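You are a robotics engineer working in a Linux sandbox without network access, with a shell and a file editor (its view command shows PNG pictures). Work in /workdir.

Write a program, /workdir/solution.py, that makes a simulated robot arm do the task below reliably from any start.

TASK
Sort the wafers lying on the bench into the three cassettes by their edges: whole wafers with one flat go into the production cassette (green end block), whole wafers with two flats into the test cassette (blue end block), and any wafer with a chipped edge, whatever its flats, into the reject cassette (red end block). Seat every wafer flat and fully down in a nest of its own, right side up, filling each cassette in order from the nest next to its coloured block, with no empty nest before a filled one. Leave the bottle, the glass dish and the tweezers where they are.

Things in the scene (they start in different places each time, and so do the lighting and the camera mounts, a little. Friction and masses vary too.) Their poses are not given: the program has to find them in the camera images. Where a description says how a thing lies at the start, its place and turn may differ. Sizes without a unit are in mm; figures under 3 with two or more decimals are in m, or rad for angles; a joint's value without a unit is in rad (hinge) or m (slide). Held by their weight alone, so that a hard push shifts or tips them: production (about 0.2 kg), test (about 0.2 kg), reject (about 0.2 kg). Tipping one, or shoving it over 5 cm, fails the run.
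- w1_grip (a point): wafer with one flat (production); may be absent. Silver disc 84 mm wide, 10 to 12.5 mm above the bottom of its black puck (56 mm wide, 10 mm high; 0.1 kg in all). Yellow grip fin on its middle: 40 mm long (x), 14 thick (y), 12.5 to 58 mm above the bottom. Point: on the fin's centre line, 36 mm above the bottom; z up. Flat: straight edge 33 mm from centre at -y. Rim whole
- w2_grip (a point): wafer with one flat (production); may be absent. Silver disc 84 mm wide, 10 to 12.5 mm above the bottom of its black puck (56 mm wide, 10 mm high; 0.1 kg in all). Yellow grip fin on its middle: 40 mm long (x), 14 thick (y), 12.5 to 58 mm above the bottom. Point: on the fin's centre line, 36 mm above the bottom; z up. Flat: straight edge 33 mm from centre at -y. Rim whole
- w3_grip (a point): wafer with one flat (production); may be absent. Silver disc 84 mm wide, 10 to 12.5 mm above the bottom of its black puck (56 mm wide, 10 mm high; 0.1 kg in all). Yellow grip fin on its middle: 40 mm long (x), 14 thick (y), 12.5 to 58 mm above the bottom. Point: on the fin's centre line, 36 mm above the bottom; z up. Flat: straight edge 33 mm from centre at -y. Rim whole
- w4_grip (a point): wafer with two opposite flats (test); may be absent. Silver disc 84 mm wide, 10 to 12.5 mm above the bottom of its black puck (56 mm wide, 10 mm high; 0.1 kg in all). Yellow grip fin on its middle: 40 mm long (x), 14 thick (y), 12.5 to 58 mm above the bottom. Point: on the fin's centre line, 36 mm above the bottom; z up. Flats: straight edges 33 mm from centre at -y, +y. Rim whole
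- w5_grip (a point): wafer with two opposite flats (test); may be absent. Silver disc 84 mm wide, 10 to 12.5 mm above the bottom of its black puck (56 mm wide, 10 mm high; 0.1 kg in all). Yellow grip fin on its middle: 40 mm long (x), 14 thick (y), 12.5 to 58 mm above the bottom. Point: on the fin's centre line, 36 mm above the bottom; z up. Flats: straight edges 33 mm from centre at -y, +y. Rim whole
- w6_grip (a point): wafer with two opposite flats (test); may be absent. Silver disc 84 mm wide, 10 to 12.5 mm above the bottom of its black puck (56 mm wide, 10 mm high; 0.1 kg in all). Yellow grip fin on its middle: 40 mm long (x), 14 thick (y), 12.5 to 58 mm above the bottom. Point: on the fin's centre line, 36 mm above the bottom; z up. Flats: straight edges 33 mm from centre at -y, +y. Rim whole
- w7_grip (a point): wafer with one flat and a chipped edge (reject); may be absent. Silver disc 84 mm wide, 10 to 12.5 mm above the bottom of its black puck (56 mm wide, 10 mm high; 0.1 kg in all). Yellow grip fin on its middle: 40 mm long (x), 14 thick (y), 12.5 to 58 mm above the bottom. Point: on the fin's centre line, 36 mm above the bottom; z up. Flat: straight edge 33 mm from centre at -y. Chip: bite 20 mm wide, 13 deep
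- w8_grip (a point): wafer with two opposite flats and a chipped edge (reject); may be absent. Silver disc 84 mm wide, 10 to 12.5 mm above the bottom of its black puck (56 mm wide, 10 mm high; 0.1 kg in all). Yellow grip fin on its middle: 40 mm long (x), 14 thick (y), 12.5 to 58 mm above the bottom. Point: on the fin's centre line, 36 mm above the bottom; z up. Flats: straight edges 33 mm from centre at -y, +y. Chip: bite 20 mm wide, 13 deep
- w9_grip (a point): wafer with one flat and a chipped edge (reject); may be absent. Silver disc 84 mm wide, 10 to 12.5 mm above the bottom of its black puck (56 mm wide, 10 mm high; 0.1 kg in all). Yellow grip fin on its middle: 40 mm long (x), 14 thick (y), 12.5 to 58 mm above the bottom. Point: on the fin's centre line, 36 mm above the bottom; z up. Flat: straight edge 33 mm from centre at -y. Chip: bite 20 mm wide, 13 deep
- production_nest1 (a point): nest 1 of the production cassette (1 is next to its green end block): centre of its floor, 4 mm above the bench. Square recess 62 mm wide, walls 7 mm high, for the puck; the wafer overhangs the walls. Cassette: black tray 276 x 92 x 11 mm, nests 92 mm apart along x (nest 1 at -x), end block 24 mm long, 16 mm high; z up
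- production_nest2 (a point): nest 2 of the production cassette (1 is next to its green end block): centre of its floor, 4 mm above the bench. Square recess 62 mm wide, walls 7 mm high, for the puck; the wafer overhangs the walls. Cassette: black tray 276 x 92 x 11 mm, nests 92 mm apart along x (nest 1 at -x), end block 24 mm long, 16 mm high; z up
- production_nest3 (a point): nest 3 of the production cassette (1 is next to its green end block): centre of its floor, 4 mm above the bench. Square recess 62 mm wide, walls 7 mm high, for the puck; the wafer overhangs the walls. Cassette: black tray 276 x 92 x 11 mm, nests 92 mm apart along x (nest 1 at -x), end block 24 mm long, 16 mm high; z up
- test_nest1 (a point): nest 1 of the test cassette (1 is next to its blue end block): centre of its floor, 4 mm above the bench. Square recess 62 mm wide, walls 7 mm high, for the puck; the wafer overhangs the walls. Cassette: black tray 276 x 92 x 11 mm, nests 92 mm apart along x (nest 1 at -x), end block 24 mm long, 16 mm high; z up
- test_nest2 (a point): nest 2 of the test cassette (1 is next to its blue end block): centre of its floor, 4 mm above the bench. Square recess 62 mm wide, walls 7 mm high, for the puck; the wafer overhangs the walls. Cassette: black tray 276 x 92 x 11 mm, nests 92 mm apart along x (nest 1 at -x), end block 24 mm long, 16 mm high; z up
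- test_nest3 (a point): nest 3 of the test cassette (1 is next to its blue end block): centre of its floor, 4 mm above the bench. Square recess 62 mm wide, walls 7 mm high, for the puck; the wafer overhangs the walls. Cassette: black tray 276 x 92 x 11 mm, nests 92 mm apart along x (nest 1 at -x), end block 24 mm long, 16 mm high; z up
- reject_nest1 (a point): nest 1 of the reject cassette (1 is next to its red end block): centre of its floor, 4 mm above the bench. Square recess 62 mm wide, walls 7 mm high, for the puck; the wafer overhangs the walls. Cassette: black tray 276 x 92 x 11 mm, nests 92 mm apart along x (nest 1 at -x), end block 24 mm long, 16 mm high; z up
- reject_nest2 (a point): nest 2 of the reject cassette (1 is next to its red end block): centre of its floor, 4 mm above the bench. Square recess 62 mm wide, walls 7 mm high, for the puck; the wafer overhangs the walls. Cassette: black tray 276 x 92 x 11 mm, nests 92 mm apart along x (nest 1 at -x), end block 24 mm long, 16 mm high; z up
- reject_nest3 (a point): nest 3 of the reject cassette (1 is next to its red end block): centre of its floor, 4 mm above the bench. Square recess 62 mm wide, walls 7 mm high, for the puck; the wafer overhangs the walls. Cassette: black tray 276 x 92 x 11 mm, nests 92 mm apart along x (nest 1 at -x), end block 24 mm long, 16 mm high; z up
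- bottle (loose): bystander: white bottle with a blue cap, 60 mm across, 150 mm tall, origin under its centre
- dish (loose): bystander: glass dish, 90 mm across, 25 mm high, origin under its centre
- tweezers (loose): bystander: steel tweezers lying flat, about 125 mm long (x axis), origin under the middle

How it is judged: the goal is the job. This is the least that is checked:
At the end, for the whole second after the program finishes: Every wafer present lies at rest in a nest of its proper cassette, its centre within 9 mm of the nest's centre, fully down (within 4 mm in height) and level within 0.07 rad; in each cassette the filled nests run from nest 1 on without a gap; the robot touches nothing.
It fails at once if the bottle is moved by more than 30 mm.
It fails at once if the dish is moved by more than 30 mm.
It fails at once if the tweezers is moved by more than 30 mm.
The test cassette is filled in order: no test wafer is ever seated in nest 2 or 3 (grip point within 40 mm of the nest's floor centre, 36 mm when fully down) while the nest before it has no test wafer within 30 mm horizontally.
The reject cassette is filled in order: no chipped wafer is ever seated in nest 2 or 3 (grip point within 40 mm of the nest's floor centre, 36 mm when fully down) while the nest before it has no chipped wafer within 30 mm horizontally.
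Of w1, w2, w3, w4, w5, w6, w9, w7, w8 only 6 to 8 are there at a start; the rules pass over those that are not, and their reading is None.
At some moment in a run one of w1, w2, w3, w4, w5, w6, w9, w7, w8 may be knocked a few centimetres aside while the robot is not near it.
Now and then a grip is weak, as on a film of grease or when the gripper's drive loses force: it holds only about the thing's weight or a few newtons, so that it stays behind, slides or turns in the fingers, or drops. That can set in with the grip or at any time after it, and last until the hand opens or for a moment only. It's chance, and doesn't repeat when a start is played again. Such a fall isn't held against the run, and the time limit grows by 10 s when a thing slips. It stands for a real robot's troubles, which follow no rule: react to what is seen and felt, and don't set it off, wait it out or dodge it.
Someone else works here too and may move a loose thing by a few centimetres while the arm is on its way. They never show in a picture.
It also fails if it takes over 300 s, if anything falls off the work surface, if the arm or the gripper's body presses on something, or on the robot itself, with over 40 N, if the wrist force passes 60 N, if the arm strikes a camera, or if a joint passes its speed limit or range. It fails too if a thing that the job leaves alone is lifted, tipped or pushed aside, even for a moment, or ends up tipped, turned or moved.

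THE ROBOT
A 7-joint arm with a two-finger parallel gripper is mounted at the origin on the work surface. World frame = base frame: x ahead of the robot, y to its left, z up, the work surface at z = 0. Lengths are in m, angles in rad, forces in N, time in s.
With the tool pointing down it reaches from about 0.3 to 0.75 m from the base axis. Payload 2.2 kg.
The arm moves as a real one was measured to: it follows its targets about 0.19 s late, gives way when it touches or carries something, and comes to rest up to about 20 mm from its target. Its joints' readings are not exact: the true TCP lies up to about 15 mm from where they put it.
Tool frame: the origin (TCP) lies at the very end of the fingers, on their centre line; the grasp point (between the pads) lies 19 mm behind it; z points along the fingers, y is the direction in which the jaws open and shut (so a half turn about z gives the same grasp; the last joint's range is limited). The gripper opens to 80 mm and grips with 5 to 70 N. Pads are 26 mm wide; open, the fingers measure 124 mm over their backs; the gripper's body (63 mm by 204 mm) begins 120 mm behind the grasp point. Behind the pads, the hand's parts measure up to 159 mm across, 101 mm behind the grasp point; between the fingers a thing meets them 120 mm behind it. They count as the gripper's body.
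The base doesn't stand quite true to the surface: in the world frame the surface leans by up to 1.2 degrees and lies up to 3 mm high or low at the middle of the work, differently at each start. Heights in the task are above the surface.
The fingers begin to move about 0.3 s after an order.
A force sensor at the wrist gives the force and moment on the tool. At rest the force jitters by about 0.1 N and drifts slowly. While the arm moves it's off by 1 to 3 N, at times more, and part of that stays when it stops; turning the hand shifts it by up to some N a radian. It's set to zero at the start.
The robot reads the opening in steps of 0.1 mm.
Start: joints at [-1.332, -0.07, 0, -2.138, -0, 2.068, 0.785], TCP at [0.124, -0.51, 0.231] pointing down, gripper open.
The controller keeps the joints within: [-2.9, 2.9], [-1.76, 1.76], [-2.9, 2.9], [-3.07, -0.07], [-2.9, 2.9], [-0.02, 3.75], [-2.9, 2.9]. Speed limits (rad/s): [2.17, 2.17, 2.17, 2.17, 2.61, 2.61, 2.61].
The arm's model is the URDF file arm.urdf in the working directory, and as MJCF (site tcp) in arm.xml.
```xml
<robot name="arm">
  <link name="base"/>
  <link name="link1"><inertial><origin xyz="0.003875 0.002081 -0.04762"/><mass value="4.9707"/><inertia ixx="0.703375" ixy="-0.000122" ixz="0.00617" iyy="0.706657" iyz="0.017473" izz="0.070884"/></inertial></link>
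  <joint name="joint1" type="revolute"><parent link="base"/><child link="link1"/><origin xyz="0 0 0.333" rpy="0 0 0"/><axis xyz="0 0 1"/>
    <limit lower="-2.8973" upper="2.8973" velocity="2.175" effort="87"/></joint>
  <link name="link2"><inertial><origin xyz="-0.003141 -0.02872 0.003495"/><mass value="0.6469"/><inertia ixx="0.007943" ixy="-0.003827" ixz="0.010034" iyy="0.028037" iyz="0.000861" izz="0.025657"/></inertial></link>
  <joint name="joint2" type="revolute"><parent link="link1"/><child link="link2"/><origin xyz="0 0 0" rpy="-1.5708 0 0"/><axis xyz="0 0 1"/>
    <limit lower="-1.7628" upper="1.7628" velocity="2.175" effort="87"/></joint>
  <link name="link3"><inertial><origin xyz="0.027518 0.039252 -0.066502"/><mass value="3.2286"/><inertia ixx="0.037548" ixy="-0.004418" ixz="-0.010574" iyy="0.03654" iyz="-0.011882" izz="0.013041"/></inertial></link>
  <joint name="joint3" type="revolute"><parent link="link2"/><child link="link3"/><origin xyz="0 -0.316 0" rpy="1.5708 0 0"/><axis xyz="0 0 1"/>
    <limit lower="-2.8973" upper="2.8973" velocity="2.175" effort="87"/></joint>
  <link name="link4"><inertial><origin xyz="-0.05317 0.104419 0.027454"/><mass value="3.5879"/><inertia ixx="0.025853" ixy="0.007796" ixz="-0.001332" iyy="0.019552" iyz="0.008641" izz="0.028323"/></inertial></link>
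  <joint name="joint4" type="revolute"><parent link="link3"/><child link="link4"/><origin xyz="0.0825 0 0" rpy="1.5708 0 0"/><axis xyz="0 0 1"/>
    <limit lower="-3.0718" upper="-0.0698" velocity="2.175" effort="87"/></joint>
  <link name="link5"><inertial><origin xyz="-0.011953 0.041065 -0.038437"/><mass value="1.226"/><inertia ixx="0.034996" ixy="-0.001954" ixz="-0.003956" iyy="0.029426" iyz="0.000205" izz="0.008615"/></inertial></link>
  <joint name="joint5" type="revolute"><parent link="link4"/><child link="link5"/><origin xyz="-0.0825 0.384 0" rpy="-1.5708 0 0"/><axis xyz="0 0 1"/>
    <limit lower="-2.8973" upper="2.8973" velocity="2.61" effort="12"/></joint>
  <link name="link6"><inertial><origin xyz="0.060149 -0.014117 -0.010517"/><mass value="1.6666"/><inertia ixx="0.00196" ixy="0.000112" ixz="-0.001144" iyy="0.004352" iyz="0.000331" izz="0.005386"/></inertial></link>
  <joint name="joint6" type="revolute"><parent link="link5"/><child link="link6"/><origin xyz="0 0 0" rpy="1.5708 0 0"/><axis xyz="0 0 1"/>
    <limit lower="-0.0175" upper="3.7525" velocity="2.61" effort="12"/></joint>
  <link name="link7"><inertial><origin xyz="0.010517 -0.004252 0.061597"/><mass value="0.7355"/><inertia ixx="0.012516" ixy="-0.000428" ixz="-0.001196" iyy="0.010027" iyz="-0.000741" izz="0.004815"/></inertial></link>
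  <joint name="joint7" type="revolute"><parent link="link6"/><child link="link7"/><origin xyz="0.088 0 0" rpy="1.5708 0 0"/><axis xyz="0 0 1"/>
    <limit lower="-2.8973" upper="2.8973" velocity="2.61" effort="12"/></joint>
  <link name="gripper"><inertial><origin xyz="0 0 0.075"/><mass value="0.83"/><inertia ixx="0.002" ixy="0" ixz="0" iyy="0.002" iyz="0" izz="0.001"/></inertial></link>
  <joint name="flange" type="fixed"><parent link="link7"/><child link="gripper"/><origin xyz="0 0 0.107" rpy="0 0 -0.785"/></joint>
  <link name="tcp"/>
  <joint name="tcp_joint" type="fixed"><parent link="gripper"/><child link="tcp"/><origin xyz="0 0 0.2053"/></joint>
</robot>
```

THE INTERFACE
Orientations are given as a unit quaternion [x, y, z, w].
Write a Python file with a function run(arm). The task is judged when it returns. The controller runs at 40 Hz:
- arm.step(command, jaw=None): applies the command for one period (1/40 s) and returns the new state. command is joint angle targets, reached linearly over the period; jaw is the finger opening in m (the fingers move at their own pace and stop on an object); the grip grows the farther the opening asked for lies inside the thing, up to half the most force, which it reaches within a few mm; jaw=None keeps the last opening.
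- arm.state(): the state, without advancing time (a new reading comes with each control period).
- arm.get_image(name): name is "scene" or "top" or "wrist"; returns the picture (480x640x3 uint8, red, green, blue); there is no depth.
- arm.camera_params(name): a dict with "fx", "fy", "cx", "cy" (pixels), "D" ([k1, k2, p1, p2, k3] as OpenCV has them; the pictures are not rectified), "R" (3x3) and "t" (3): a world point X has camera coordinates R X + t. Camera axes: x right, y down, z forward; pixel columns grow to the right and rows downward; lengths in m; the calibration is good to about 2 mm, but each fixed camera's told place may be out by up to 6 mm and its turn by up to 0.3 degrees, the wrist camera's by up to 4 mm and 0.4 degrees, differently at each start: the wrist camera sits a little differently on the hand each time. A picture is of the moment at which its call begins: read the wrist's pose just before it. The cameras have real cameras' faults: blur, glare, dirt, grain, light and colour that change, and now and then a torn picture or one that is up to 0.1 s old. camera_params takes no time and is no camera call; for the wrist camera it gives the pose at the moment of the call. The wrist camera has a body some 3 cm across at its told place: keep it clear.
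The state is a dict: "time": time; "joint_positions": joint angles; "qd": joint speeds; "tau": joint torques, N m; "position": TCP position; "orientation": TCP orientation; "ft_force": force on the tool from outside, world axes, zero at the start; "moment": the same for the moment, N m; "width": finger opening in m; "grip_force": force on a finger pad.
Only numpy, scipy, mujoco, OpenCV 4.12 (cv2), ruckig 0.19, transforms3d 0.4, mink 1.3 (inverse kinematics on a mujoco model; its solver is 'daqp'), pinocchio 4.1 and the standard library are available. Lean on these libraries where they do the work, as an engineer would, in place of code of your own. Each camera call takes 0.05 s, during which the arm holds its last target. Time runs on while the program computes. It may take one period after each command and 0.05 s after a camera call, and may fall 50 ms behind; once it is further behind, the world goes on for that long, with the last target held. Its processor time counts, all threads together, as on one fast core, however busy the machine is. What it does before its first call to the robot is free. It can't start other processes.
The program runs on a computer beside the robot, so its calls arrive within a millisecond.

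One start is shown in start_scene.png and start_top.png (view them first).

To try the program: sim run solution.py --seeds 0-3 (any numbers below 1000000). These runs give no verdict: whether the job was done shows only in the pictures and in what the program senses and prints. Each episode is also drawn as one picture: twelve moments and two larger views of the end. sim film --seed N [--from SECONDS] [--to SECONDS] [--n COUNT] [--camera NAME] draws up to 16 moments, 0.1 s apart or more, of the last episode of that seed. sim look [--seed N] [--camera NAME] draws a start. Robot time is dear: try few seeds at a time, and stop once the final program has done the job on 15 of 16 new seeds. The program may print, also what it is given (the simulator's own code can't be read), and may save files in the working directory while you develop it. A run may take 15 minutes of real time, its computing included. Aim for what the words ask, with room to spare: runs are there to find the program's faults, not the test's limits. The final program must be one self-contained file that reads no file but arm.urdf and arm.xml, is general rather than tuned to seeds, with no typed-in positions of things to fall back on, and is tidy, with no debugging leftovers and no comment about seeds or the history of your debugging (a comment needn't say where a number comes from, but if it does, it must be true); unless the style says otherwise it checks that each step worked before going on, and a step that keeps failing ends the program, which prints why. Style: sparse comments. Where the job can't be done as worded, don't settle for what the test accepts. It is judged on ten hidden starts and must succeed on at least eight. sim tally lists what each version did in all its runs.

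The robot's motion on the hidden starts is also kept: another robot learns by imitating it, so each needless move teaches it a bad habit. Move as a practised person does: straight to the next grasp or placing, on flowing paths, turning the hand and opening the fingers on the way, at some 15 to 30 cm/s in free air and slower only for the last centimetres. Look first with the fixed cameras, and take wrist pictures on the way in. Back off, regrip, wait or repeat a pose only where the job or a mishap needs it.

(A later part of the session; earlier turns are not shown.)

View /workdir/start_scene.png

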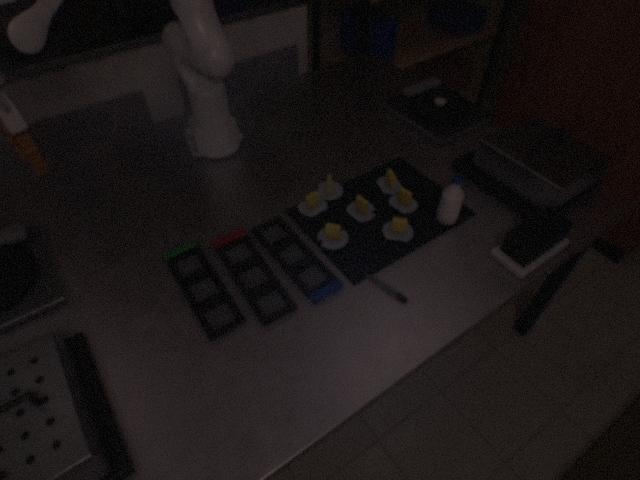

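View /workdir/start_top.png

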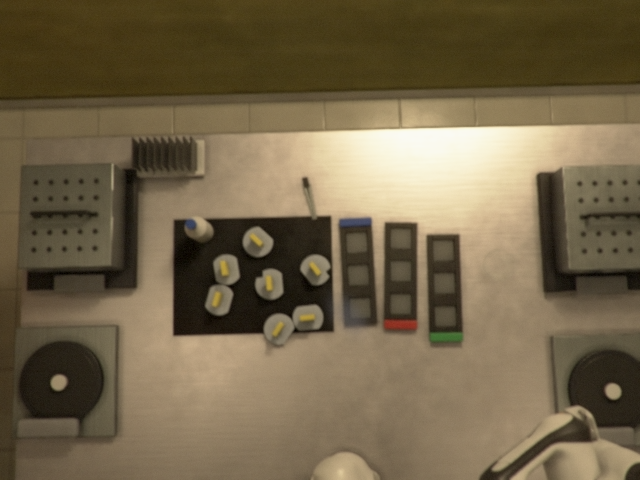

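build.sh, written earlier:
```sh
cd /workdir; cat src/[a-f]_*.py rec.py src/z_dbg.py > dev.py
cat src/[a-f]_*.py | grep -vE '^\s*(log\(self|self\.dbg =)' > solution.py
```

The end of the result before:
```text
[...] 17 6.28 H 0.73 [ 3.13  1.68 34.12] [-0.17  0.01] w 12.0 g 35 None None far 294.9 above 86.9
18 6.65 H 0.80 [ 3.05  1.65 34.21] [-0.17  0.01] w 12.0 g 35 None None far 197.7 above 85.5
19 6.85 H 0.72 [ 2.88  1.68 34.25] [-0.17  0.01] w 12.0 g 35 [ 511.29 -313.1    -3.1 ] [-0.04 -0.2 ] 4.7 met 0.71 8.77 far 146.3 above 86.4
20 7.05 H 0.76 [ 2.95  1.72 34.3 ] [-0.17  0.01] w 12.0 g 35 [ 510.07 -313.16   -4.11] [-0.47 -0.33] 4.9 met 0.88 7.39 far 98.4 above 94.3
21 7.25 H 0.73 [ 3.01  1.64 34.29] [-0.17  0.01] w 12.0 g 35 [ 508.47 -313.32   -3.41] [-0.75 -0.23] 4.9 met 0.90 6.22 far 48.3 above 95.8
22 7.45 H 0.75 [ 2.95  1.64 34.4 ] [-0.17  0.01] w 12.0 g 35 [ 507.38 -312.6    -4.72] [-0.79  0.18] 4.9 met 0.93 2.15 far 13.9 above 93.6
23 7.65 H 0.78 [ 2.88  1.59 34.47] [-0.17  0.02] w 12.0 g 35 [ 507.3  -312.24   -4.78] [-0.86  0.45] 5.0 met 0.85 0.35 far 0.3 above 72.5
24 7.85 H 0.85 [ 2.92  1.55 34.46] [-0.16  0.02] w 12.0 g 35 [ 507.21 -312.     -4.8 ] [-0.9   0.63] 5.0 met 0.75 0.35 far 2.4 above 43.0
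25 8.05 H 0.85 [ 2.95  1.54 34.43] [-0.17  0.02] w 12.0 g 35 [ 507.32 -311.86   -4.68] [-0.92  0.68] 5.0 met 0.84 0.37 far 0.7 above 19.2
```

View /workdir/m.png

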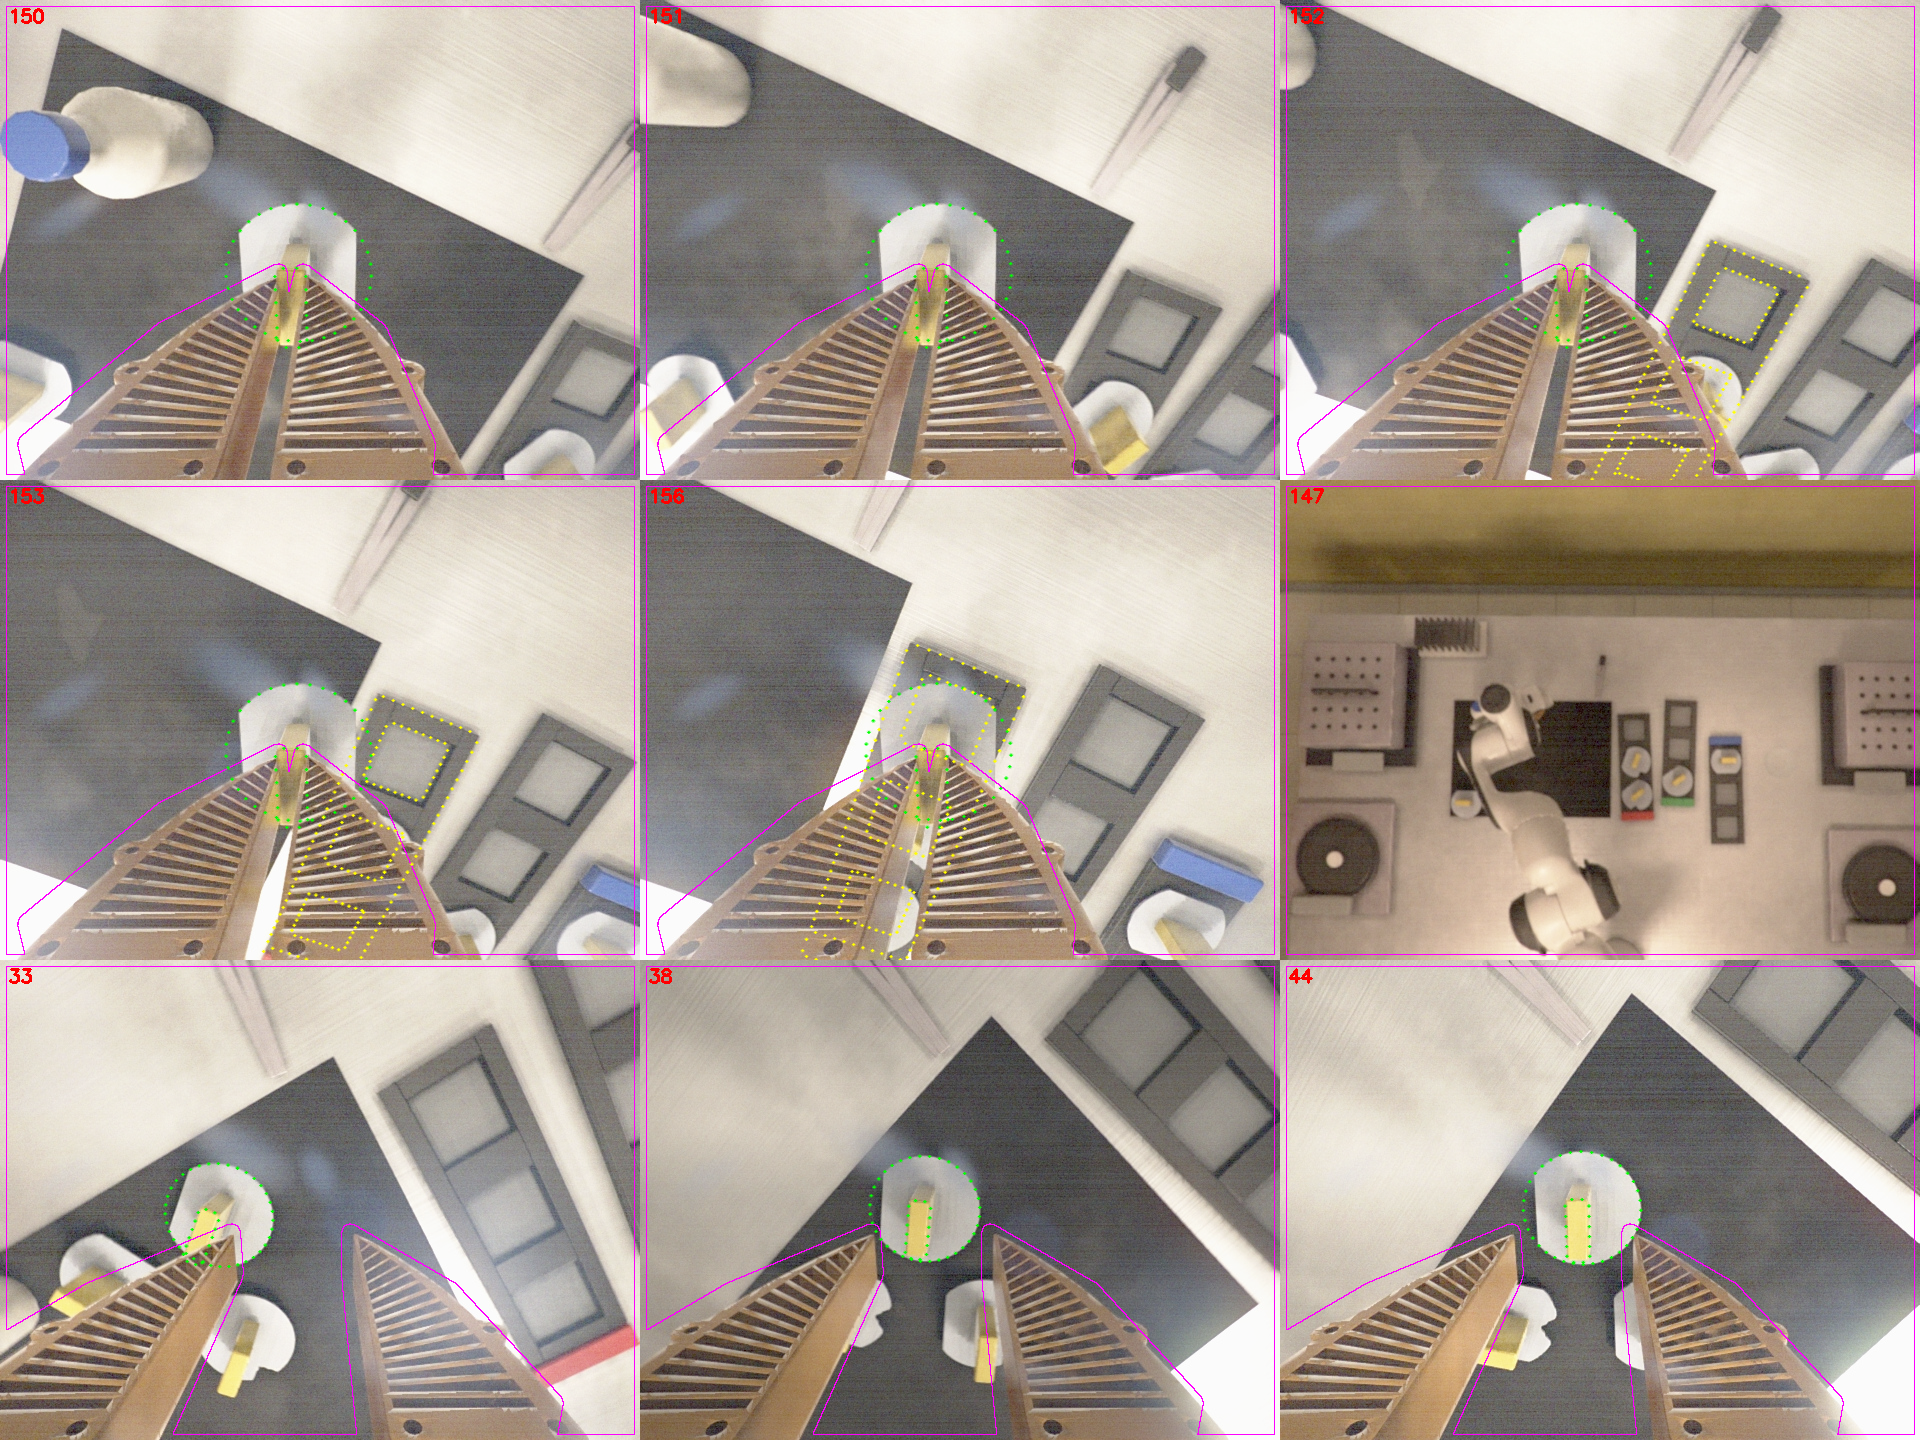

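```bash
cd /workdir; cat > mot.py <<'E'
from lib import *
from plot import plot
d=pickle.load(open(f'data/r_{sys.argv[1]}.pkl','rb'));S=[s for s in d['steps'] if float(sys.argv[2])<s[2]['time']<float(sys.argv[3])]
g=lambda k:np.array([s[2][k] for s in S]);t=g('time');p=g('position');v=np.gradient(p,t,axis=0)
R=Rotation.from_quat(g('orientation')).as_matrix()
plot(t,[('xy',p[:,:2]),('z',np.minimum(p[:,2],.16)),('speed',np.linalg.norm(v,axis=1)),('vxy',np.clip(v[:,:2],-.03,.03)),('yaw',np.unwrap(np.arctan2(R[:,1,0],R[:,0,0]))),('tilt',R[:,:2,2]),('F',g('ft_force')),('w',g('width')),('q3 q5',g('joint_positions')[:,[2,4]])],'m2.png',H=150)
E
python3 mot.py 195383 0 30
cat > t2.py <<'E'
from lib import *
T=[]
for k in (195383,60790):
  d=pickle.load(open(f'data/r_{k}.pkl','rb'));N=np.zeros((5,5));B=np.zeros(5);done=set();WN=np.zeros((4,4));WB=np.zeros(4)
  for t,n,a in d['extra']:
    if a[0]=='C' and a[4] and a[4][2]>.75 and a[7]<.02:
        v=mkview(d['pics'][n]);p=Pose(*a[4][:2]);e=tray_edges(p,v.eye);s=Scan(v,hide_wafers(v,[Pose(*a[1][:2])]),p,e,4);o,w=s.offsets();w=w*(abs(o)<2)*(w>.6)
        z=e.points[:,2];cls=np.where(e.points[:,0]<-TRAY_X+1e-4,4,np.where(e.polarity==1,2+(z>.008),z>.008)).astype(int)
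        G=np.eye(5)[cls]*np.sum(s.jacobian[:,:3]*(e.out@p.R.T),1)[:,None];J=s.jacobian
        H=J.T*w@J+np.diag([1e2]*3+[1e4]*3);P=np.diag(w)-(w[:,None]*J)@np.linalg.solve(H,J.T*w);N+=G.T@P@G;B+=G.T@P@o
    if a[0]=='W' and a[2][2]>.7 and a[1] not in done and apart(d['pics'][n][1]['position'],a[2][0])<.008:
        done.add(a[1]);v=mkview(d['pics'][n]);p=Pose(*a[2][:2]);x,y=np.meshgrid(np.linspace(-.05,.05,300),np.linspace(.05,-.05,300))
        im=sample(v.image,v.project(p(np.dstack([x,y,0*x+DISC_TOP]))))[...,::-1].copy()
        for q in RIM.points[::2]: cv2.circle(im,(int(150+q[0]*2990),int(150-q[1]*2990)),1,(0,0,255),-1)
        cv2.putText(im,'%d %.2f'%(n,a[4]),(3,15),0,.5,(0,0,255));T.append(im)
    if a[0]=='survey' and a[-1]:
        v=mkview(d['pics'][n]);rgb=balanced(v);r,g,b=cv2.split(rgb)
        for f in blobs(v,rgb,np.minimum(r,g)-b,11,.12,.052):
            if f.contrast>.25 and f.xy[1]<0:print(n,f.xy,'%.0f %.0f %.2f'%(f.length*1e3,f.width*1e3,f.contrast),f.light)
  print('outward mm: bottom, top, pad, overhang, block',np.linalg.solve(N,B)*1e3,np.sqrt(np.diag(np.linalg.inv(N)))*1e3)
tile(T,6)
E
python3 t2.py; python3 id.py data/r_195383.pkl data/r_60790.pkl | grep delay
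```

View /workdir/m.png

View /workdir/m2.png

```text
180 [ 0.5 -0.3] 41 14 0.48 [1.11 1.   0.68]
180 [ 0.41 -0.31] 37 16 0.50 [1.15 1.01 0.64]
outward mm: bottom, top, pad, overhang, block [-0.42 -0.46 -0.13  0.4  -0.43] [0.07 0.06 0.04 0.13 0.07]
147 [ 0.55 -0.05] 37 15 0.50 [1.   0.92 0.59]
147 [ 0.56 -0.31] 37 15 0.56 [1.25 1.14 0.72]
147 [ 0.5  -0.17] 36 16 0.52 [1.1  1.   0.66]
147 [ 0.46 -0.06] 37 15 0.47 [0.95 0.87 0.56]
outward mm: bottom, top, pad, overhang, block [-0.59 -0.7  -0.2   0.53 -0.61] [0.06 0.07 0.04 0.11 0.09]
data/r_195383.pkl 0.124 delay 0.076 [  0.97 396.29  15.39   1.09  36.2    1.95  -1.2 ] [-0.58  0.02 -0.42 -0.18 -0.01 -0.04 -0.01]
data/r_60790.pkl 0.122 delay 0.076 [  0.94 399.13  16.33   1.03  36.56   2.12  -1.08] [-0.17  0.25 -0.08 -0.01  0.   -0.03 -0.01]
```

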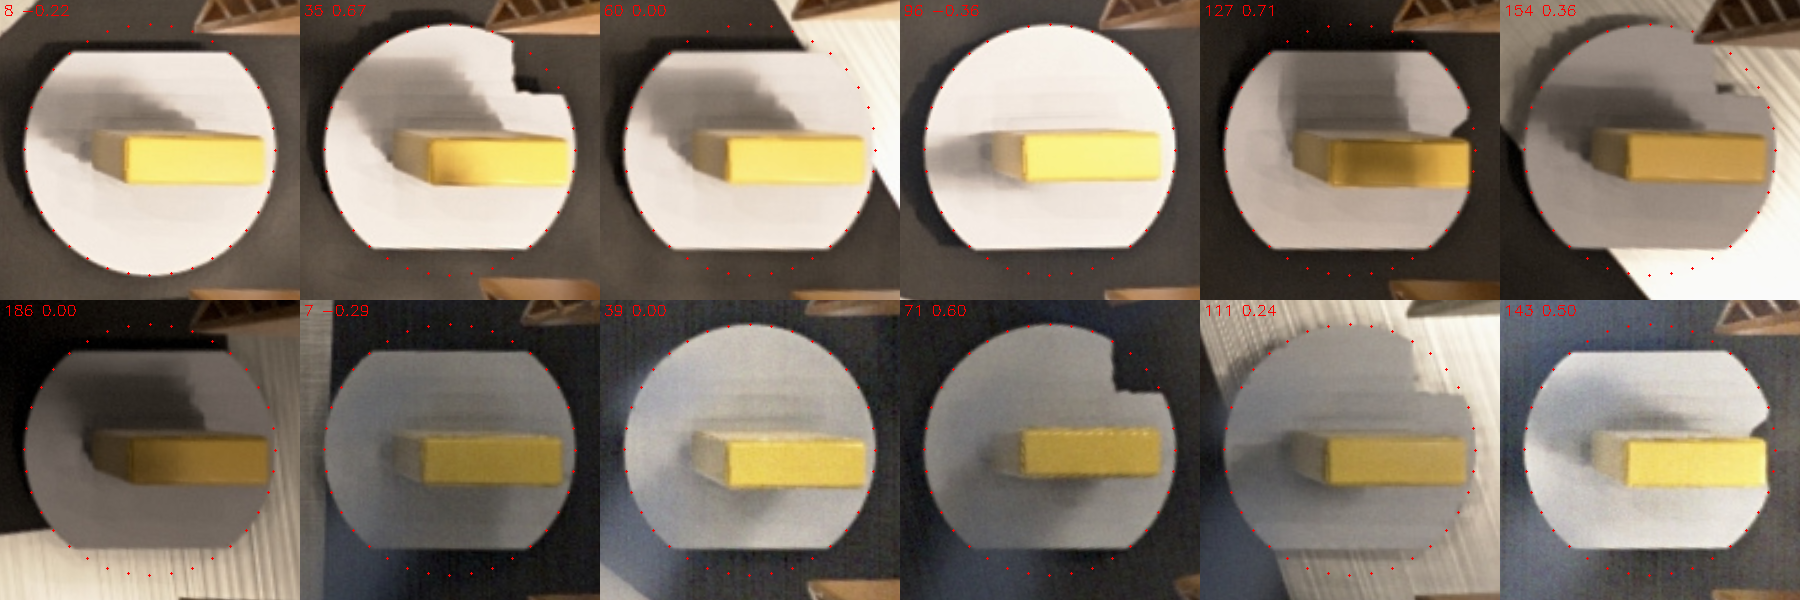

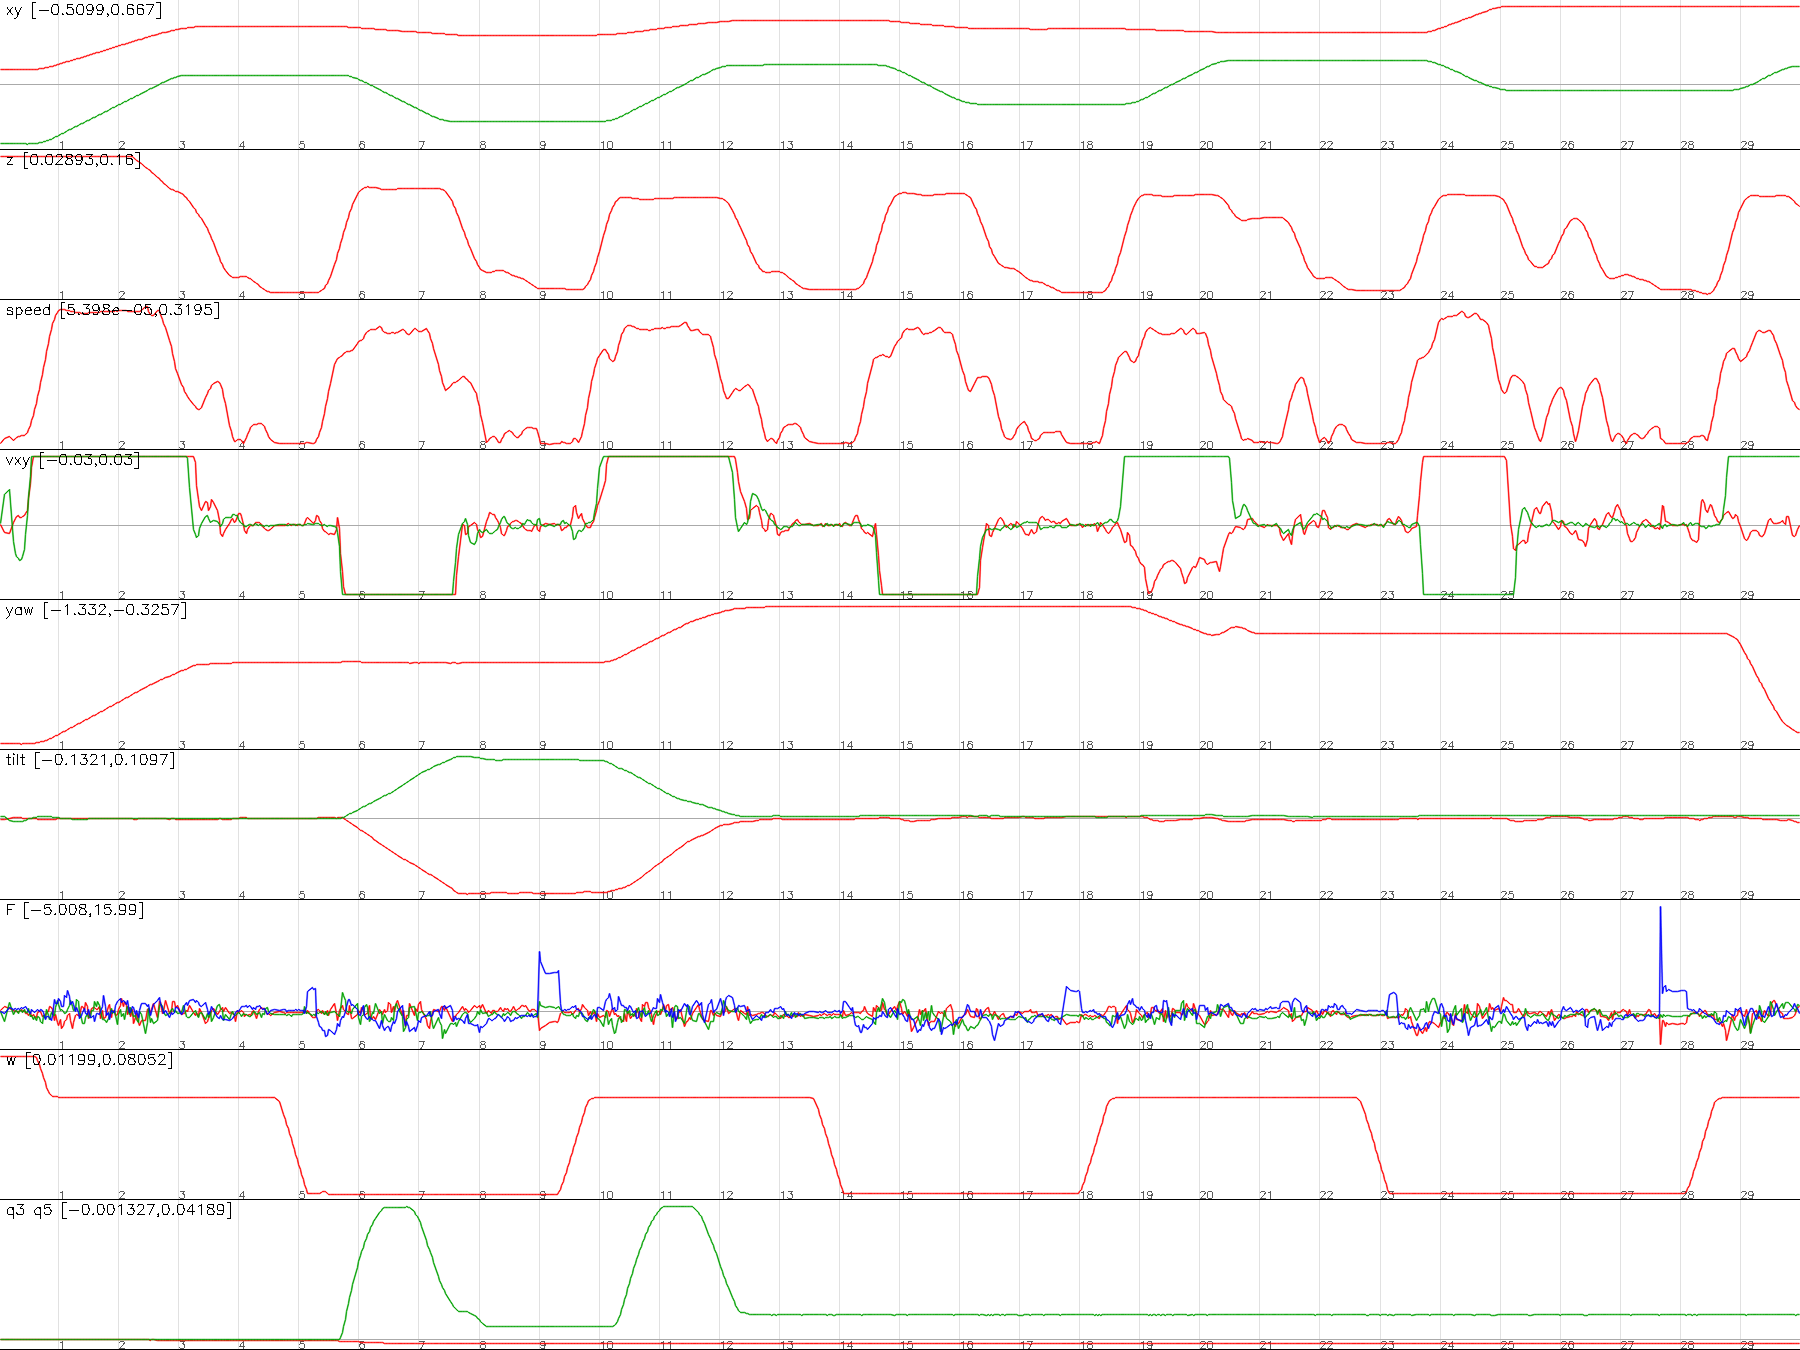

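```bash
cd /workdir; cat > ed.py <<'E'
def edit(fn,*pairs):
    s=open('/workdir/src/'+fn).read()
    for a,b in pairs:
        assert s.count(a)==1,(s.count(a),a)
        s=s.replace(a,b)
    open('/workdir/src/'+fn,'w').write(s)
def between(fn,a,b,new):
    s=open('/workdir/src/'+fn).read();assert s.count(a)==1,a
    i=s.index(a);j=s.index(b,i) if b else len(s)
    open('/workdir/src/'+fn,'w').write(s[:i]+new+s[j:])
E
python3 - <<'E'
from ed import *
edit('b_const.py',("CHIP_WIDTH, CHIP_DEPTH = 0.020, 0.013","CHIP_DEPTH, CHIP_HALF_ANGLE = 0.013, 0.82"),("PAD_GAP = 0.002","PAD_GAP, BEVEL = 0.002, 0.0004"))
edit('d_motion.py',
("""        self.glide = Profile([*self.position[:2], yaw_of(self.rotation), 0, 0], [0.19, 0.26, 1.3, 0.5, 0.5],""",
"""        lean = np.cross(self.rotation[:, 2], UP)[:2]
        self.glide = Profile([*self.position[:2], yaw_of(self.rotation), *lean], [0.18, 0.25, 1.3, 0.5, 0.5],"""),
("""        self.lift.inp.target_position, self.lift.inp.max_velocity = [z], [speed]
""","""        self.height, self.lift_speed = z, speed

    def advance_lift(self):
        # Easing off to a lower speed is done in velocity mode; lowering the limit would make Ruckig brake hard.
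        inp = self.lift.inp
        sinking = -inp.current_velocity[0]
        easing = sinking > self.lift_speed + 1e-4 and self.lift.position[0] - self.height > 0.23 * sinking
        inp.control_interface = ruckig.ControlInterface.Velocity if easing else ruckig.ControlInterface.Position
        inp.target_position, inp.target_velocity = [self.height], [-self.lift_speed * easing]
        inp.max_velocity = [max(self.lift_speed, abs(sinking))]
        return self.lift.advance()[0]
"""),("[x, y, self.lift.advance()[0]]","[x, y, self.advance_lift()]"),
("        self.path = deque(","        self.set_height(self.position[2])\n        self.path = deque("),
("""        self.remaining = 0.0
""",""),("""        self.remaining = max(0.0, self.out.trajectory.duration - self.out.time)
""",""),
("np.array([40, 30, 50, 26, 35, 22, 6.0]), np.array([400.0] * 3 + [20.0] * 3)","np.array([40, 30, 50, 25, 35, 25, 10.0]), np.array([400.0] * 3 + [15.0] * 3)"),
("np.array([5, 6.8, 5, 5.8, 3, 1.7, 0.7]), np.array([35.0] * 3 + [2.6] * 3)","np.array([4, 6, 5, 5, 3, 2, 1.0]), np.array([37.0] * 3 + [2.0] * 3)"))
between('e_vision.py',"BITE = join(","EVERY_FIN,",'''BITE = join(*(line([RADIUS - CHIP_DEPTH, 0, DISC_TOP] + 0.008 * rot_z(a)[:, 0], rot_z(a)[:, 1], 0.005, 5)
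              for a in (-CHIP_HALF_ANGLE, CHIP_HALF_ANGLE)))
''')
edit('e_vision.py',
("middle = centre + out * far","middle = centre + out * (far - BEVEL)"),("half - 0.005, int(half / 0.0045)","half - 0.003, int(half / 0.0025)"),
("middle + TRAY_TOP * UP if overhung","middle + BEVEL * out + TRAY_TOP * UP if overhung"),("> PAD_GAP\n","> PAD_GAP + BEVEL\n"),("half - 0.007, 8, polarity=1","half - 0.006, 11, polarity=1"),
("""        self.slope = slope[:, 3:-3]
        crisp = np.maximum(0, self.slope - (slope[:, :-6] + slope[:, 6:]) / 2) / (colour[:, 4:-4, 0] + 40)
""","""        light = colour[:, 4:-4, 0] + 40
        self.slope = slope[:, 3:-3] * light ** GAM
        crisp = np.maximum(0, slope[:, 3:-3] - (slope[:, :-6] + slope[:, 6:]) / 2) / light
"""),("\nclass View:","GAM=0.5\nclass View:"),
("def find_bottle(view, rgb):","def find_bottle(view, rgb, before):"),
("c.light[2] > 1.05 * c.light[0]]","c.light[2] > 1.05 * c.light[0]\n            and (before is None or c.contrast > 0.25 and apart(c.xy, before) < 0.09)]"),(".xy if caps else None",".xy if caps else before"),
("max(scan.seen.sum(), 30)","max(scan.seen.sum(), 25)"),
("[0.002, 0.004, 0.001, 0.015, 0.03, 0.02]","[0.0006, 0.004, 0.001, 0.015, 0.02, 0.02]"),
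("""        prior = self.pose.carried(view.tcp, view.hand)
        prior.cov = prior.cov + prior.doubted(3e-4, 3e-4, 0.004, 0.002).cov
""","""        swing = 0.005 * np.array([self.pose.p[2] + 0.01, 0, 0, 0, 1, 0])
        self.pose.cov = self.pose.cov + np.outer(swing, swing) + self.pose.doubted(5e-5, 3e-4, 5e-4, 5e-4).cov
        prior = self.pose.carried(view.tcp, view.hand)
"""),
("""        if met < 0.65:
            self.last_view = None
            return None
""","""        self.misses = self.misses + 1 if met < 0.6 else 0
        if self.misses:
            self.last_view = self.last_view if self.misses < 4 else None
            return None
"""),("        self.wafers = [None] * 3","        self.misses = 0\n        self.wafers = [None] * 3"),
("self.seated(prior)), prior, edges, span)","self.seated(prior)), prior, only(edges, np.s_[::2]), span)"),
("edges = tray_edges(guess, view.eye)","edges = only(tray_edges(guess, view.eye), np.s_[::2])"),
)
edit('f_job.py',("""        bottle = find_bottle(view, rgb)
        self.bottle = self.bottle if bottle is None else bottle
""","""        if self.bottle is None or view.shows([*self.bottle, BOTTLE_TOP]):
            self.bottle = find_bottle(view, rgb, self.bottle)
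"""))
E
cat > rep.py <<'E'
import lib
from lib import *
def replay(fn,verbose=True):
    d=pickle.load(open(fn,'rb'));W={};out=[];hold=c=None;ST=[s[2] for s in d['steps']];tt=np.array([s['time'] for s in ST]);info=''
    for t,n,a in d['extra']:
        if a[0]=='W':
            if a[1] not in W: W[a[1]]=Wafer(Pose(a[6],rot_z(yaw_of(a[2][1]))))
            w=W[a[1]];w.upset=a[7];w.observe(mkview(d['pics'][n]),[],.06);hold=c=None
        if a[0]=='close': info='#%d %-10s %d chip %.2f flats %s'%(n,w.looks_like,w.classified,w.chip_score,np.array(list(w.flat.values())));mets=[];hm=[]
        if a[0]=='C':
            v=mkview(d['pics'][n])
            if not hold: hold=Hold(w,v.tcp,v.hand);h0=hold.pose.p.copy()
            hold.observe(v);hm.append(hold.dbg[1])
            if a[4]:
                if not c: c=Cassette(0);c.pose=Pose(a[4][0]+[.005,-.005,0],rot_z(yaw_of(a[4][1])));c.wafers=[w]*a[6]+[None]*(3-a[6]);idx=a[6]
                c.observe(v,[hold.pose.carried(v.tcp,v.hand)]);mets.append(c.dbg[1])
        if a[0]=='seat':
            s=ST[np.searchsorted(tt,t+.28)];p=hold.pose.carried(s['position'],Rotation.from_quat(s['orientation']).as_matrix());g0=((p.p-c.pose.p)@c.pose.R-c.nest(idx))*1e3;c.wafers[idx]=w;w.pose=p;w.last_view=None;w.upset=True;first=True
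        if a[0].startswith('check') and first:
            first=False;v=mkview(d['pics'][n]);p=w.observe(v,[],.03);tr=c.observe(v,[w.pose])
            if p and tr:
                g=((p.p-tr.p)@tr.R-c.nest(idx))*1e3;out.append(np.r_[(hold.pose.p-h0)*1e3,g0,g])
                if verbose: print(info,'| hold d',out[-1][:3],'%.2f'%min(hm),'| tray met %.2f'%min(mets),'release',g0,'check',g)
    return out
if __name__=='__main__':
  for G in (0,.5,1):
    lib.GAM=G;o=np.array(sum([replay(f,G==.5) for f in glob.glob('data/r_*.pkl')],[]));print(G,np.median(o,0),o.std(0))
E
OMP_NUM_THREADS=1 python3 rep.py
```

```text
0 [-0.21  1.36  0.81  0.65 -0.17  0.49  0.07 -0.38  0.66] [0.92 0.17 2.5  1.28 0.29 0.91 1.18 0.65 0.88]
#10 test       1 chip -0.37 flats [3.25 3.6 ] | hold d [-0.4   1.7   0.13] 0.83 | tray met 0.70 release [-0.24 -1.02 -0.41] check [-0.23 -0.74 -0.92]
#46 production 0 chip 0.00 flats [  9.41 -12.33] | hold d [-0.52  1.65  0.3 ] 0.69 | tray met 0.83 release [0.6  0.32 1.73] check [0.11 0.3  1.04]
#85 reject     1 chip 0.79 flats [  9.57 -15.27] | hold d [0.45 1.52 0.29] 0.60 | tray met 0.73 release [ 1.09 -0.46  1.03] check [ 1.42 -1.    0.98]
#118 reject     1 chip 0.52 flats [ 7.77 -8.79] | hold d [-0.15  1.41 -0.1 ] 0.81 | tray met 0.84 release [ 0.75  0.19 -0.92] check [ 0.56 -0.23 -1.03]
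#10 production 1 chip -0.11 flats [-4.72  3.43] | hold d [0.48 1.25 6.69] 0.73 | tray met 0.76 release [-1.84  1.73  2.24] check [-1.72  1.09  0.46]
#36 reject     1 chip 0.81 flats [ 3.38 -3.62] | hold d [-0.43  1.18  0.84] 0.70 | tray met 0.65 release [ 0.78  0.34 -1.3 ] check [ 0.27  0.4  -1.52]
#67 test       0 chip 0.00 flats [7.72 6.01] | hold d [-0.44  1.15  2.53] 0.72 | tray met 0.67 release [ 0.15 -0.9  -2.02] check [ 0.1  -0.93 -0.76]
#100 production 0 chip 0.00 flats [ 4.92 -6.44] | hold d [-0.64  1.3   1.39] 0.71 | tray met 0.79 release [0.75 0.79 0.95] check [0.58 1.15 0.41]
#128 reject     1 chip 0.78 flats [3.27 2.97] | hold d [-0.07  1.29  0.03] 0.76 | tray met 0.72 release [ 0.56 -0.4  -0.32] check [-0.25 -0.66 -0.32]
#161 reject     0 chip 0.36 flats [ 6.4  -8.03] | hold d [-0.47  1.18  0.41] 0.67 | tray met 0.70 release [-0.39  0.67 -1.38] check [-0.91  0.37  0.56]
#193 test       0 chip 0.00 flats [6.91 5.38] | hold d [-0.29  1.22  0.25] 0.75 | tray met 0.77 release [-0.54 -0.51  0.22] check [-0.18 -1.56 -0.97]
0.5 [-0.4   1.29  0.3   0.56  0.19 -0.32  0.1  -0.23 -0.32] [0.36 0.18 1.89 0.81 0.78 1.31 0.78 0.85 0.86]
1 [-0.37  1.25  0.3   0.53  0.29 -1.15  0.12 -0.09 -1.31] [0.36 0.19 1.33 1.37 1.04 2.1  1.32 1.05 0.9 ]
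```

```bash
cd /workdir; python3 - <<'E'
from ed import *
edit('e_vision.py',("GAM=0.5\n",""),("        self.slope = slope[:, 3:-3] * light ** GAM","        self.slope = slope[:, 3:-3] * light ** 0.35  # light bleeds into dark; this puts the edge back"))
edit('f_job.py',("hang=GRIP_HEIGHT, slow=0.05):","hang=GRIP_HEIGHT, landing=0.1):"),
("speed = np.clip(3.0 * (z - goal.p[2] - 0.008), slow, 0.15)","speed = 0.15 if z > goal.p[2] + 0.052 else landing"),("slow=0.03)","landing=0.03)"),
("""        yaw = min((y for y in yaws if low < y < high - 0.9 or (abs(y - aim) < 0.2 and low - 0.15 < y < high)),
                  key=lambda y: abs(y - aim))
""","""        yaw = min((y for y in yaws if low - 0.15 * (abs(y - aim) < 0.2) < y < high),
                  key=lambda y: abs(y - aim) + 0.25 * abs(y - (low + high) / 2))
"""),("bearing + 2.9","bearing + 2.6"),
("""        while robot.lift.remaining > 0:
            robot.step()
""",""),
("""        self.steer(goal)
        robot.jaw, deadline = 0.0, robot.time + 2
""","""        deadline = robot.time + 2
"""),
("""                print("The cassette is not as expected; looking again from above.")
""","""                if searched:
                    break
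                print("The cassette is not as expected; looking again from above.")
                searched = True
"""),("deadline, arrived, entering, snags, held = robot.time + 30, None, False, 0, False","deadline, arrived, snags = robot.time + 30, None, 0\n        entering = held = searched = False"))
between('f_job.py',"    def reach_for(","    def pick(",'''    def reach_for(self, wafer):
        """Brings the fingers down around the wafer's fin and starts to close them. False if that fails."""
        robot = self.robot
        deadline, arrived, seen, closing = robot.time + 12, None, None, False
        while robot.time < deadline:
            goal = self.grasp_for(wafer)
            miss = np.abs((robot.position - goal.p) @ robot.rotation)
            far, above = apart(robot.position, goal.p), robot.position[2] - goal.p[2]
            arrived = (arrived or robot.time) if far < 0.035 and abs(robot.yaw - goal.yaw) < 0.2 else None
            waited = robot.time - arrived if arrived else 0
            if waited > 1.5 and not seen:
                return False
            if above < 0.05 and far < 0.03 and robot.push() > 12:
                print("The fingers met something on the way down.")
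                return False
            if closing and above < 0.004:
                return True

            lined_up = miss[0] < 0.008 and miss[1] < 0.006 and abs(wrap(yaw_of(robot.rotation) - goal.yaw)) < 0.1
            closing = closing or lined_up and above < 0.032
            robot.jaw = 0.0 if closing else 0.04 if self.bottle_gap(goal.p) < 0.105 else OPENING
            if above > 0.06 and not (seen and (wafer.classified or waited > 1.2)):
                # From a little farther back the fin hides none of the rim.
                self.steer(goal._replace(p=goal.p - 0.025 * rot_z(goal.yaw)[:, 0]), lowest=np.inf)
            elif above > 0.05 and not (seen and robot.time - seen < 0.7):
                self.steer(goal, lowest=goal.p[2] + 0.07)
            else:
                self.steer(goal, lowest=-np.inf if closing or miss[1] < 0.012 and far < 0.03 else goal.p[2] + 0.045)
            if far < 0.2 and not closing and robot.time > robot.last_picture + PICTURE_EVERY:
                if self.watch(wafer, robot.wrist_view()):
                    seen = robot.time
                log(self, 'W', wafer, quiet=True)
            else:
                robot.step()
        return False

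''')
edit('f_job.py',("""        print("A wafer is not as expected; looking again from above.")
""","""        print("A wafer is not as expected; looking again from above.")
        self.let_go()
"""))
E
cat > go.sh <<'E'
cd /workdir; sh build.sh; mkdir -p logs
sim run dev.py --seeds $1 > logs/$1.txt 2>&1
python3 - <<P
import re
for l in open('logs/$1.txt'):
    l=l.rstrip()
    if re.search(r' (seat|check) ',l): print(' |',re.sub(r'^ *[\d.]+ #\d+ ','',re.sub(r' +',' ',l)),end='')
    else: print('\n'+re.sub(r' +',' ',re.sub(' off .*','',l)),end='')
P
E
time sh go.sh 6-9
```

```text

seed 6: ran (73.58 s, 0.85 s of it while the program computed)
 peaks (forces smoothed over 0.04 s; joint_speed as a share of its limit): {'wrist_N': 7.81, 'joint_speed': 0.62}; upsets: ['w1 knocked at 24.8 s']
 printed:
 0.3 #2 survey 7 new 7 unmatched 0 vacated 0
 4.3 #10 close test True [3. 3.2] -0.37 [601. 59. 12.]
 The wafer slipped out of the fingers.
 7.5 #24 close test True [3.8 3.9] -0.41 [601. 59. 12.]
 The wafer slipped out of the fingers.
 10.6 #38 close test True [3.6 3.9] -0.43 [601. 59. 12.] | seat 0 far 0.4 above 1.4 push 0.3 waited 1.18 hold [-0.6 1.7 26. ] [0.01 0.01] | check [-0.7 -0.2 -0.8] 0.018
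 19.1 #67 close production True [ 5.3 -6.4] -0.45 [669. 154. 13.] | seat 0 far 0.5 above 1.4 push 1.0 waited 1.12 hold [-0.5 1.6 25.7] [0.01 0.01] | check [ 0.4 -0.6 1.2] 0.02
 28.7 #102 close reject True [ 7.7 -12.7] 0.78 [569. 196. 13.] | seat 0 far 0.5 above 0.9 push 0.3 waited 1.15 hold [ 0.9 1.6 26. ] [0.01 0. ] | check [ 1.7 -0.7 1.4] 0.013
 38.6 #141 close production False [-10.4 13.8] 0.13 [367. 229. 13.] | seat 1 far 0.5 above 1.0 push -0.0 waited 1.40 hold [-1.4 1.4 25.2] [0.01 0.01] | check [ 0.3 -0.9 -0.7] 0.017
 46.7 #167 close reject True [2.3 2.7] 0.6 [666. 263. 14.] | seat 1 far 0.5 above 1.1 push 0.3 waited 1.10 hold [-0.1 1.3 38.4] [0.01 0.01] | check [ 0.7 -0.5 0.3] 0.025
 54.3 #193 close test True [2.7 4.6] -0.35 [421. 312. 14.] | seat 1 far 0.3 above 0.8 push -0.7 waited 0.88 hold [-0.7 1.2 25.7] [0. 0.01] | check [-0.3 1.2 0. ] 0.008
 64.7 #223 close production True [ 3.5 -2.3] -0.34 [442. 423. 15.] | seat 2 far 0.4 above 1.2 push -0.3 waited 1.20 hold [-0. 1.3 26.2] [-0.01 0.01]
 70.0 #242 survey 2 new 0 unmatched 0 vacated 1 | check [ 0.5 -1.4 -0.2] 0.02
 71.4 #246 survey 1 new 0 unmatched 0 vacated 1
 Seated: 2 reject, 3 production, 2 test
 saved data/r_60790.pkl
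seed 7: ran (76.96 s, 0.81 s of it while the program computed)
 peaks (forces smoothed over 0.04 s; joint_speed as a share of its limit): {'wrist_N': 6.15, 'joint_speed': 0.54}; upsets: ['w6 knocked at 33.3 s']
 printed:
 0.3 #2 survey 6 new 6 unmatched 0 vacated 0
 4.0 #8 close reject True [2.7 3.5] 0.74 [460. 84. 8.] | seat 0 far 0.5 above 1.0 push -0.3 waited 1.18 hold [ 1.4 -0.7 26.5] [-0.08 0.01] | check [-0.1 -0.1 0.9] 0.028
 9.4 #31 close reject True [-3.5 3.8] 0.84 [568. 83. 10.]
 The wafer slipped out of the fingers.
 12.3 #45 close reject True [-6.4 5.8] 0.77 [568. 84. 9.] | seat 1 far 0.3 above 1.1 push -0.2 waited 1.20 hold [-0.4 -0.7 25.6] [0.01 0.01] | check [ 0.3 -0.5 0.6] 0.029
 18.9 #71 close production True [-4.6 2.4] -0.37 [467. 199. 10.] | seat 0 far 0.5 above 1.4 push -0.8 waited 1.18 hold [-1. -0.8 25.9] [ 0.02 -0. ] | check [ 1.3 -0.5 0.3] 0.015
 27.5 #98 close test True [3.5 4.1] -0.36 [672. 194. 12.] | seat 0 far 0.5 above 1.0 push -0.3 waited 1.55 hold [ 0.3 -0.9 25.8] [-0.03 0.01] | check [ 0.4 -0.1 3. ] 0.015
 35.6 #124 close reject True [-1.8 2.3] 0.78 [455. 309. 11.] | seat 2 far 0.6 above 0.8 push -0.7 waited 1.60 hold [-0.5 -0.9 25.8] [-0. 0.] | check unseen True False | check [ 2.5 12.3 16.2] 0.141 | check [ 1.6 15.3 6.1] 0.144
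 The wafer is not down in its nest.
 44.5 #160 close reject True [-6.8 2.2] 0.81 [660. -35. 17.]
 Stopped: nest 3 of the reject cassette could not be reached.
 saved data/r_116192.pkl
seed 8: stopped at 16.69 s: the force at the wrist passed 60 N (16.69 s)
 peaks (forces smoothed over 0.04 s; joint_speed as a share of its limit): {'wrist_N': 75.29, 'joint_speed': 0.59}; upsets: ['w1 was moved 16 mm at 3.1 s']
 printed:
 0.3 #2 survey 6 new 6 unmatched 0 vacated 0
 3.9 #8 close reject True [ 3.5 -3.6] 0.58 [562. 80. 8.]
 4.2 #11 survey 3 new 1 unmatched 3 vacated 0 | seat 0 far 0.4 above 1.3 push -0.5 waited 1.15 hold [ 1.1 -0.5 27.3] [-0.03 -0. ] | check [-0.3 -1.9 -1.8] 0.018
 10.6 #31 close reject True [2.8 4.3] 0.66 [669. 90. 8.] | seat 1 far 0.3 above 1.5 push 0.1 waited 1.25 hold [-0.3 -0.5 26.5] [-0. -0.] | check [ 0.1 -0.6 0.1] 0.016
seed 9: stopped at 30.57 s: the program stopped with an error, or used up its computing time (30.57 s)
 peaks (forces smoothed over 0.04 s; joint_speed as a share of its limit): {'wrist_N': 5.34, 'joint_speed': 0.51}; upsets: ['production was moved 22 mm at 6.2 s']
 printed:
 Traceback (most recent call last):
 File "/workdir/dev.py", line 1079, in run
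 try: _run(arm)
 ~~~~^^^^^
 File "/workdir/dev.py", line 1049, in run
 Job(Robot(arm, model)).run()
 ~~~~~~~~~~~~~~~~~~~~~~~~~~^^
 File "/workdir/dev.py", line 1041, in run
 self.place(wafer, hold)
 ~~~~~~~~~~^^^^^^^^^^^^^
 File "/workdir/dev.py", line 1019, in place
 verdicts.append(self.sits_well(robot.wrist_view(), wafer, cassette, index))
 ~~~~~~~~~~~~~~^^^^^^^^^^^^^^^^^^^^^^^^^^^^^^^^^^^^^^^^^^^^
 File "/workdir/dev.py", line 992, in sits_well
 tray = cassette.observe(view, [wafer.pose])
 File "/workdir/dev.py", line 691, in observe
 prior = aged(self.pose, self.last_view, view) if self.last_view else self.pose.doubted(0.012, 0.006, 0.015, 0.02)
 ~~~~^^^^^^^^^^^^^^^^^^^^^^^^^^^^^^^^^
 File "/workdir/dev.py", line 526, in aged
 return Pose(pose.p, pose.R, pose.cov + pose.doubted(shift, shift, tilt, tilt).cov)
 ^^^^^^
 AttributeError: 'NoneType' object has no attribute 'p'
 0.3 #2 survey 8 new 8 unmatched 0 vacated 0
 4.0 #8 close production True [-3.8 3.7] -0.38 [574. 82. 8.] | seat 0 far 0.2 above 0.7 push 0.0 waited 1.10 hold [-0.3 2.3 27.3] [ 0.01 -0.01] | check [ 0.2 -1.1 0.5] 0.017
 11.7 #33 close test True [3.5 3.5] -0.25 [659. 76. 6.] | seat 0 far 0.5 above 1.3 push -0.5 waited 1.10 hold [ 0.2 2.2 29.3] [-0.02 0.01] | check [0.2 0.8 1.8] 0.009
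 18.8 #57 close test True [4.7 4.3] -0.22 [674. 184. 6.] | seat 1 far 0.4 above 1.4 push -0.5 waited 1.20 hold [-0.4 2.2 26.2] [ 0. -0.] | check [0.2 1.3 0.7] 0.022
 26.1 #82 close reject True [3.5 4.5] 0.59 [568. 194. 6.] | seat 0 far 0.4 above 1.2 push 0.4 waited 1.07 hold [-0.7 2.2 26.2] [ 0. -0.]
 29.9 #97 survey 6 new 0 unmatched 0 vacated 1
 saved data/r_302361.pkl
seed 6 drawn, picture: /workdir/pics/film_25_6.png
seed 7 drawn, picture: /workdir/pics/film_25_7.png
seed 8 drawn, picture: /workdir/pics/film_25_8.png
seed 9 drawn, picture: /workdir/pics/film_25_9.png
4 run

real	3m7.831s
user	0m0.057s
sys	0m0.025s
```

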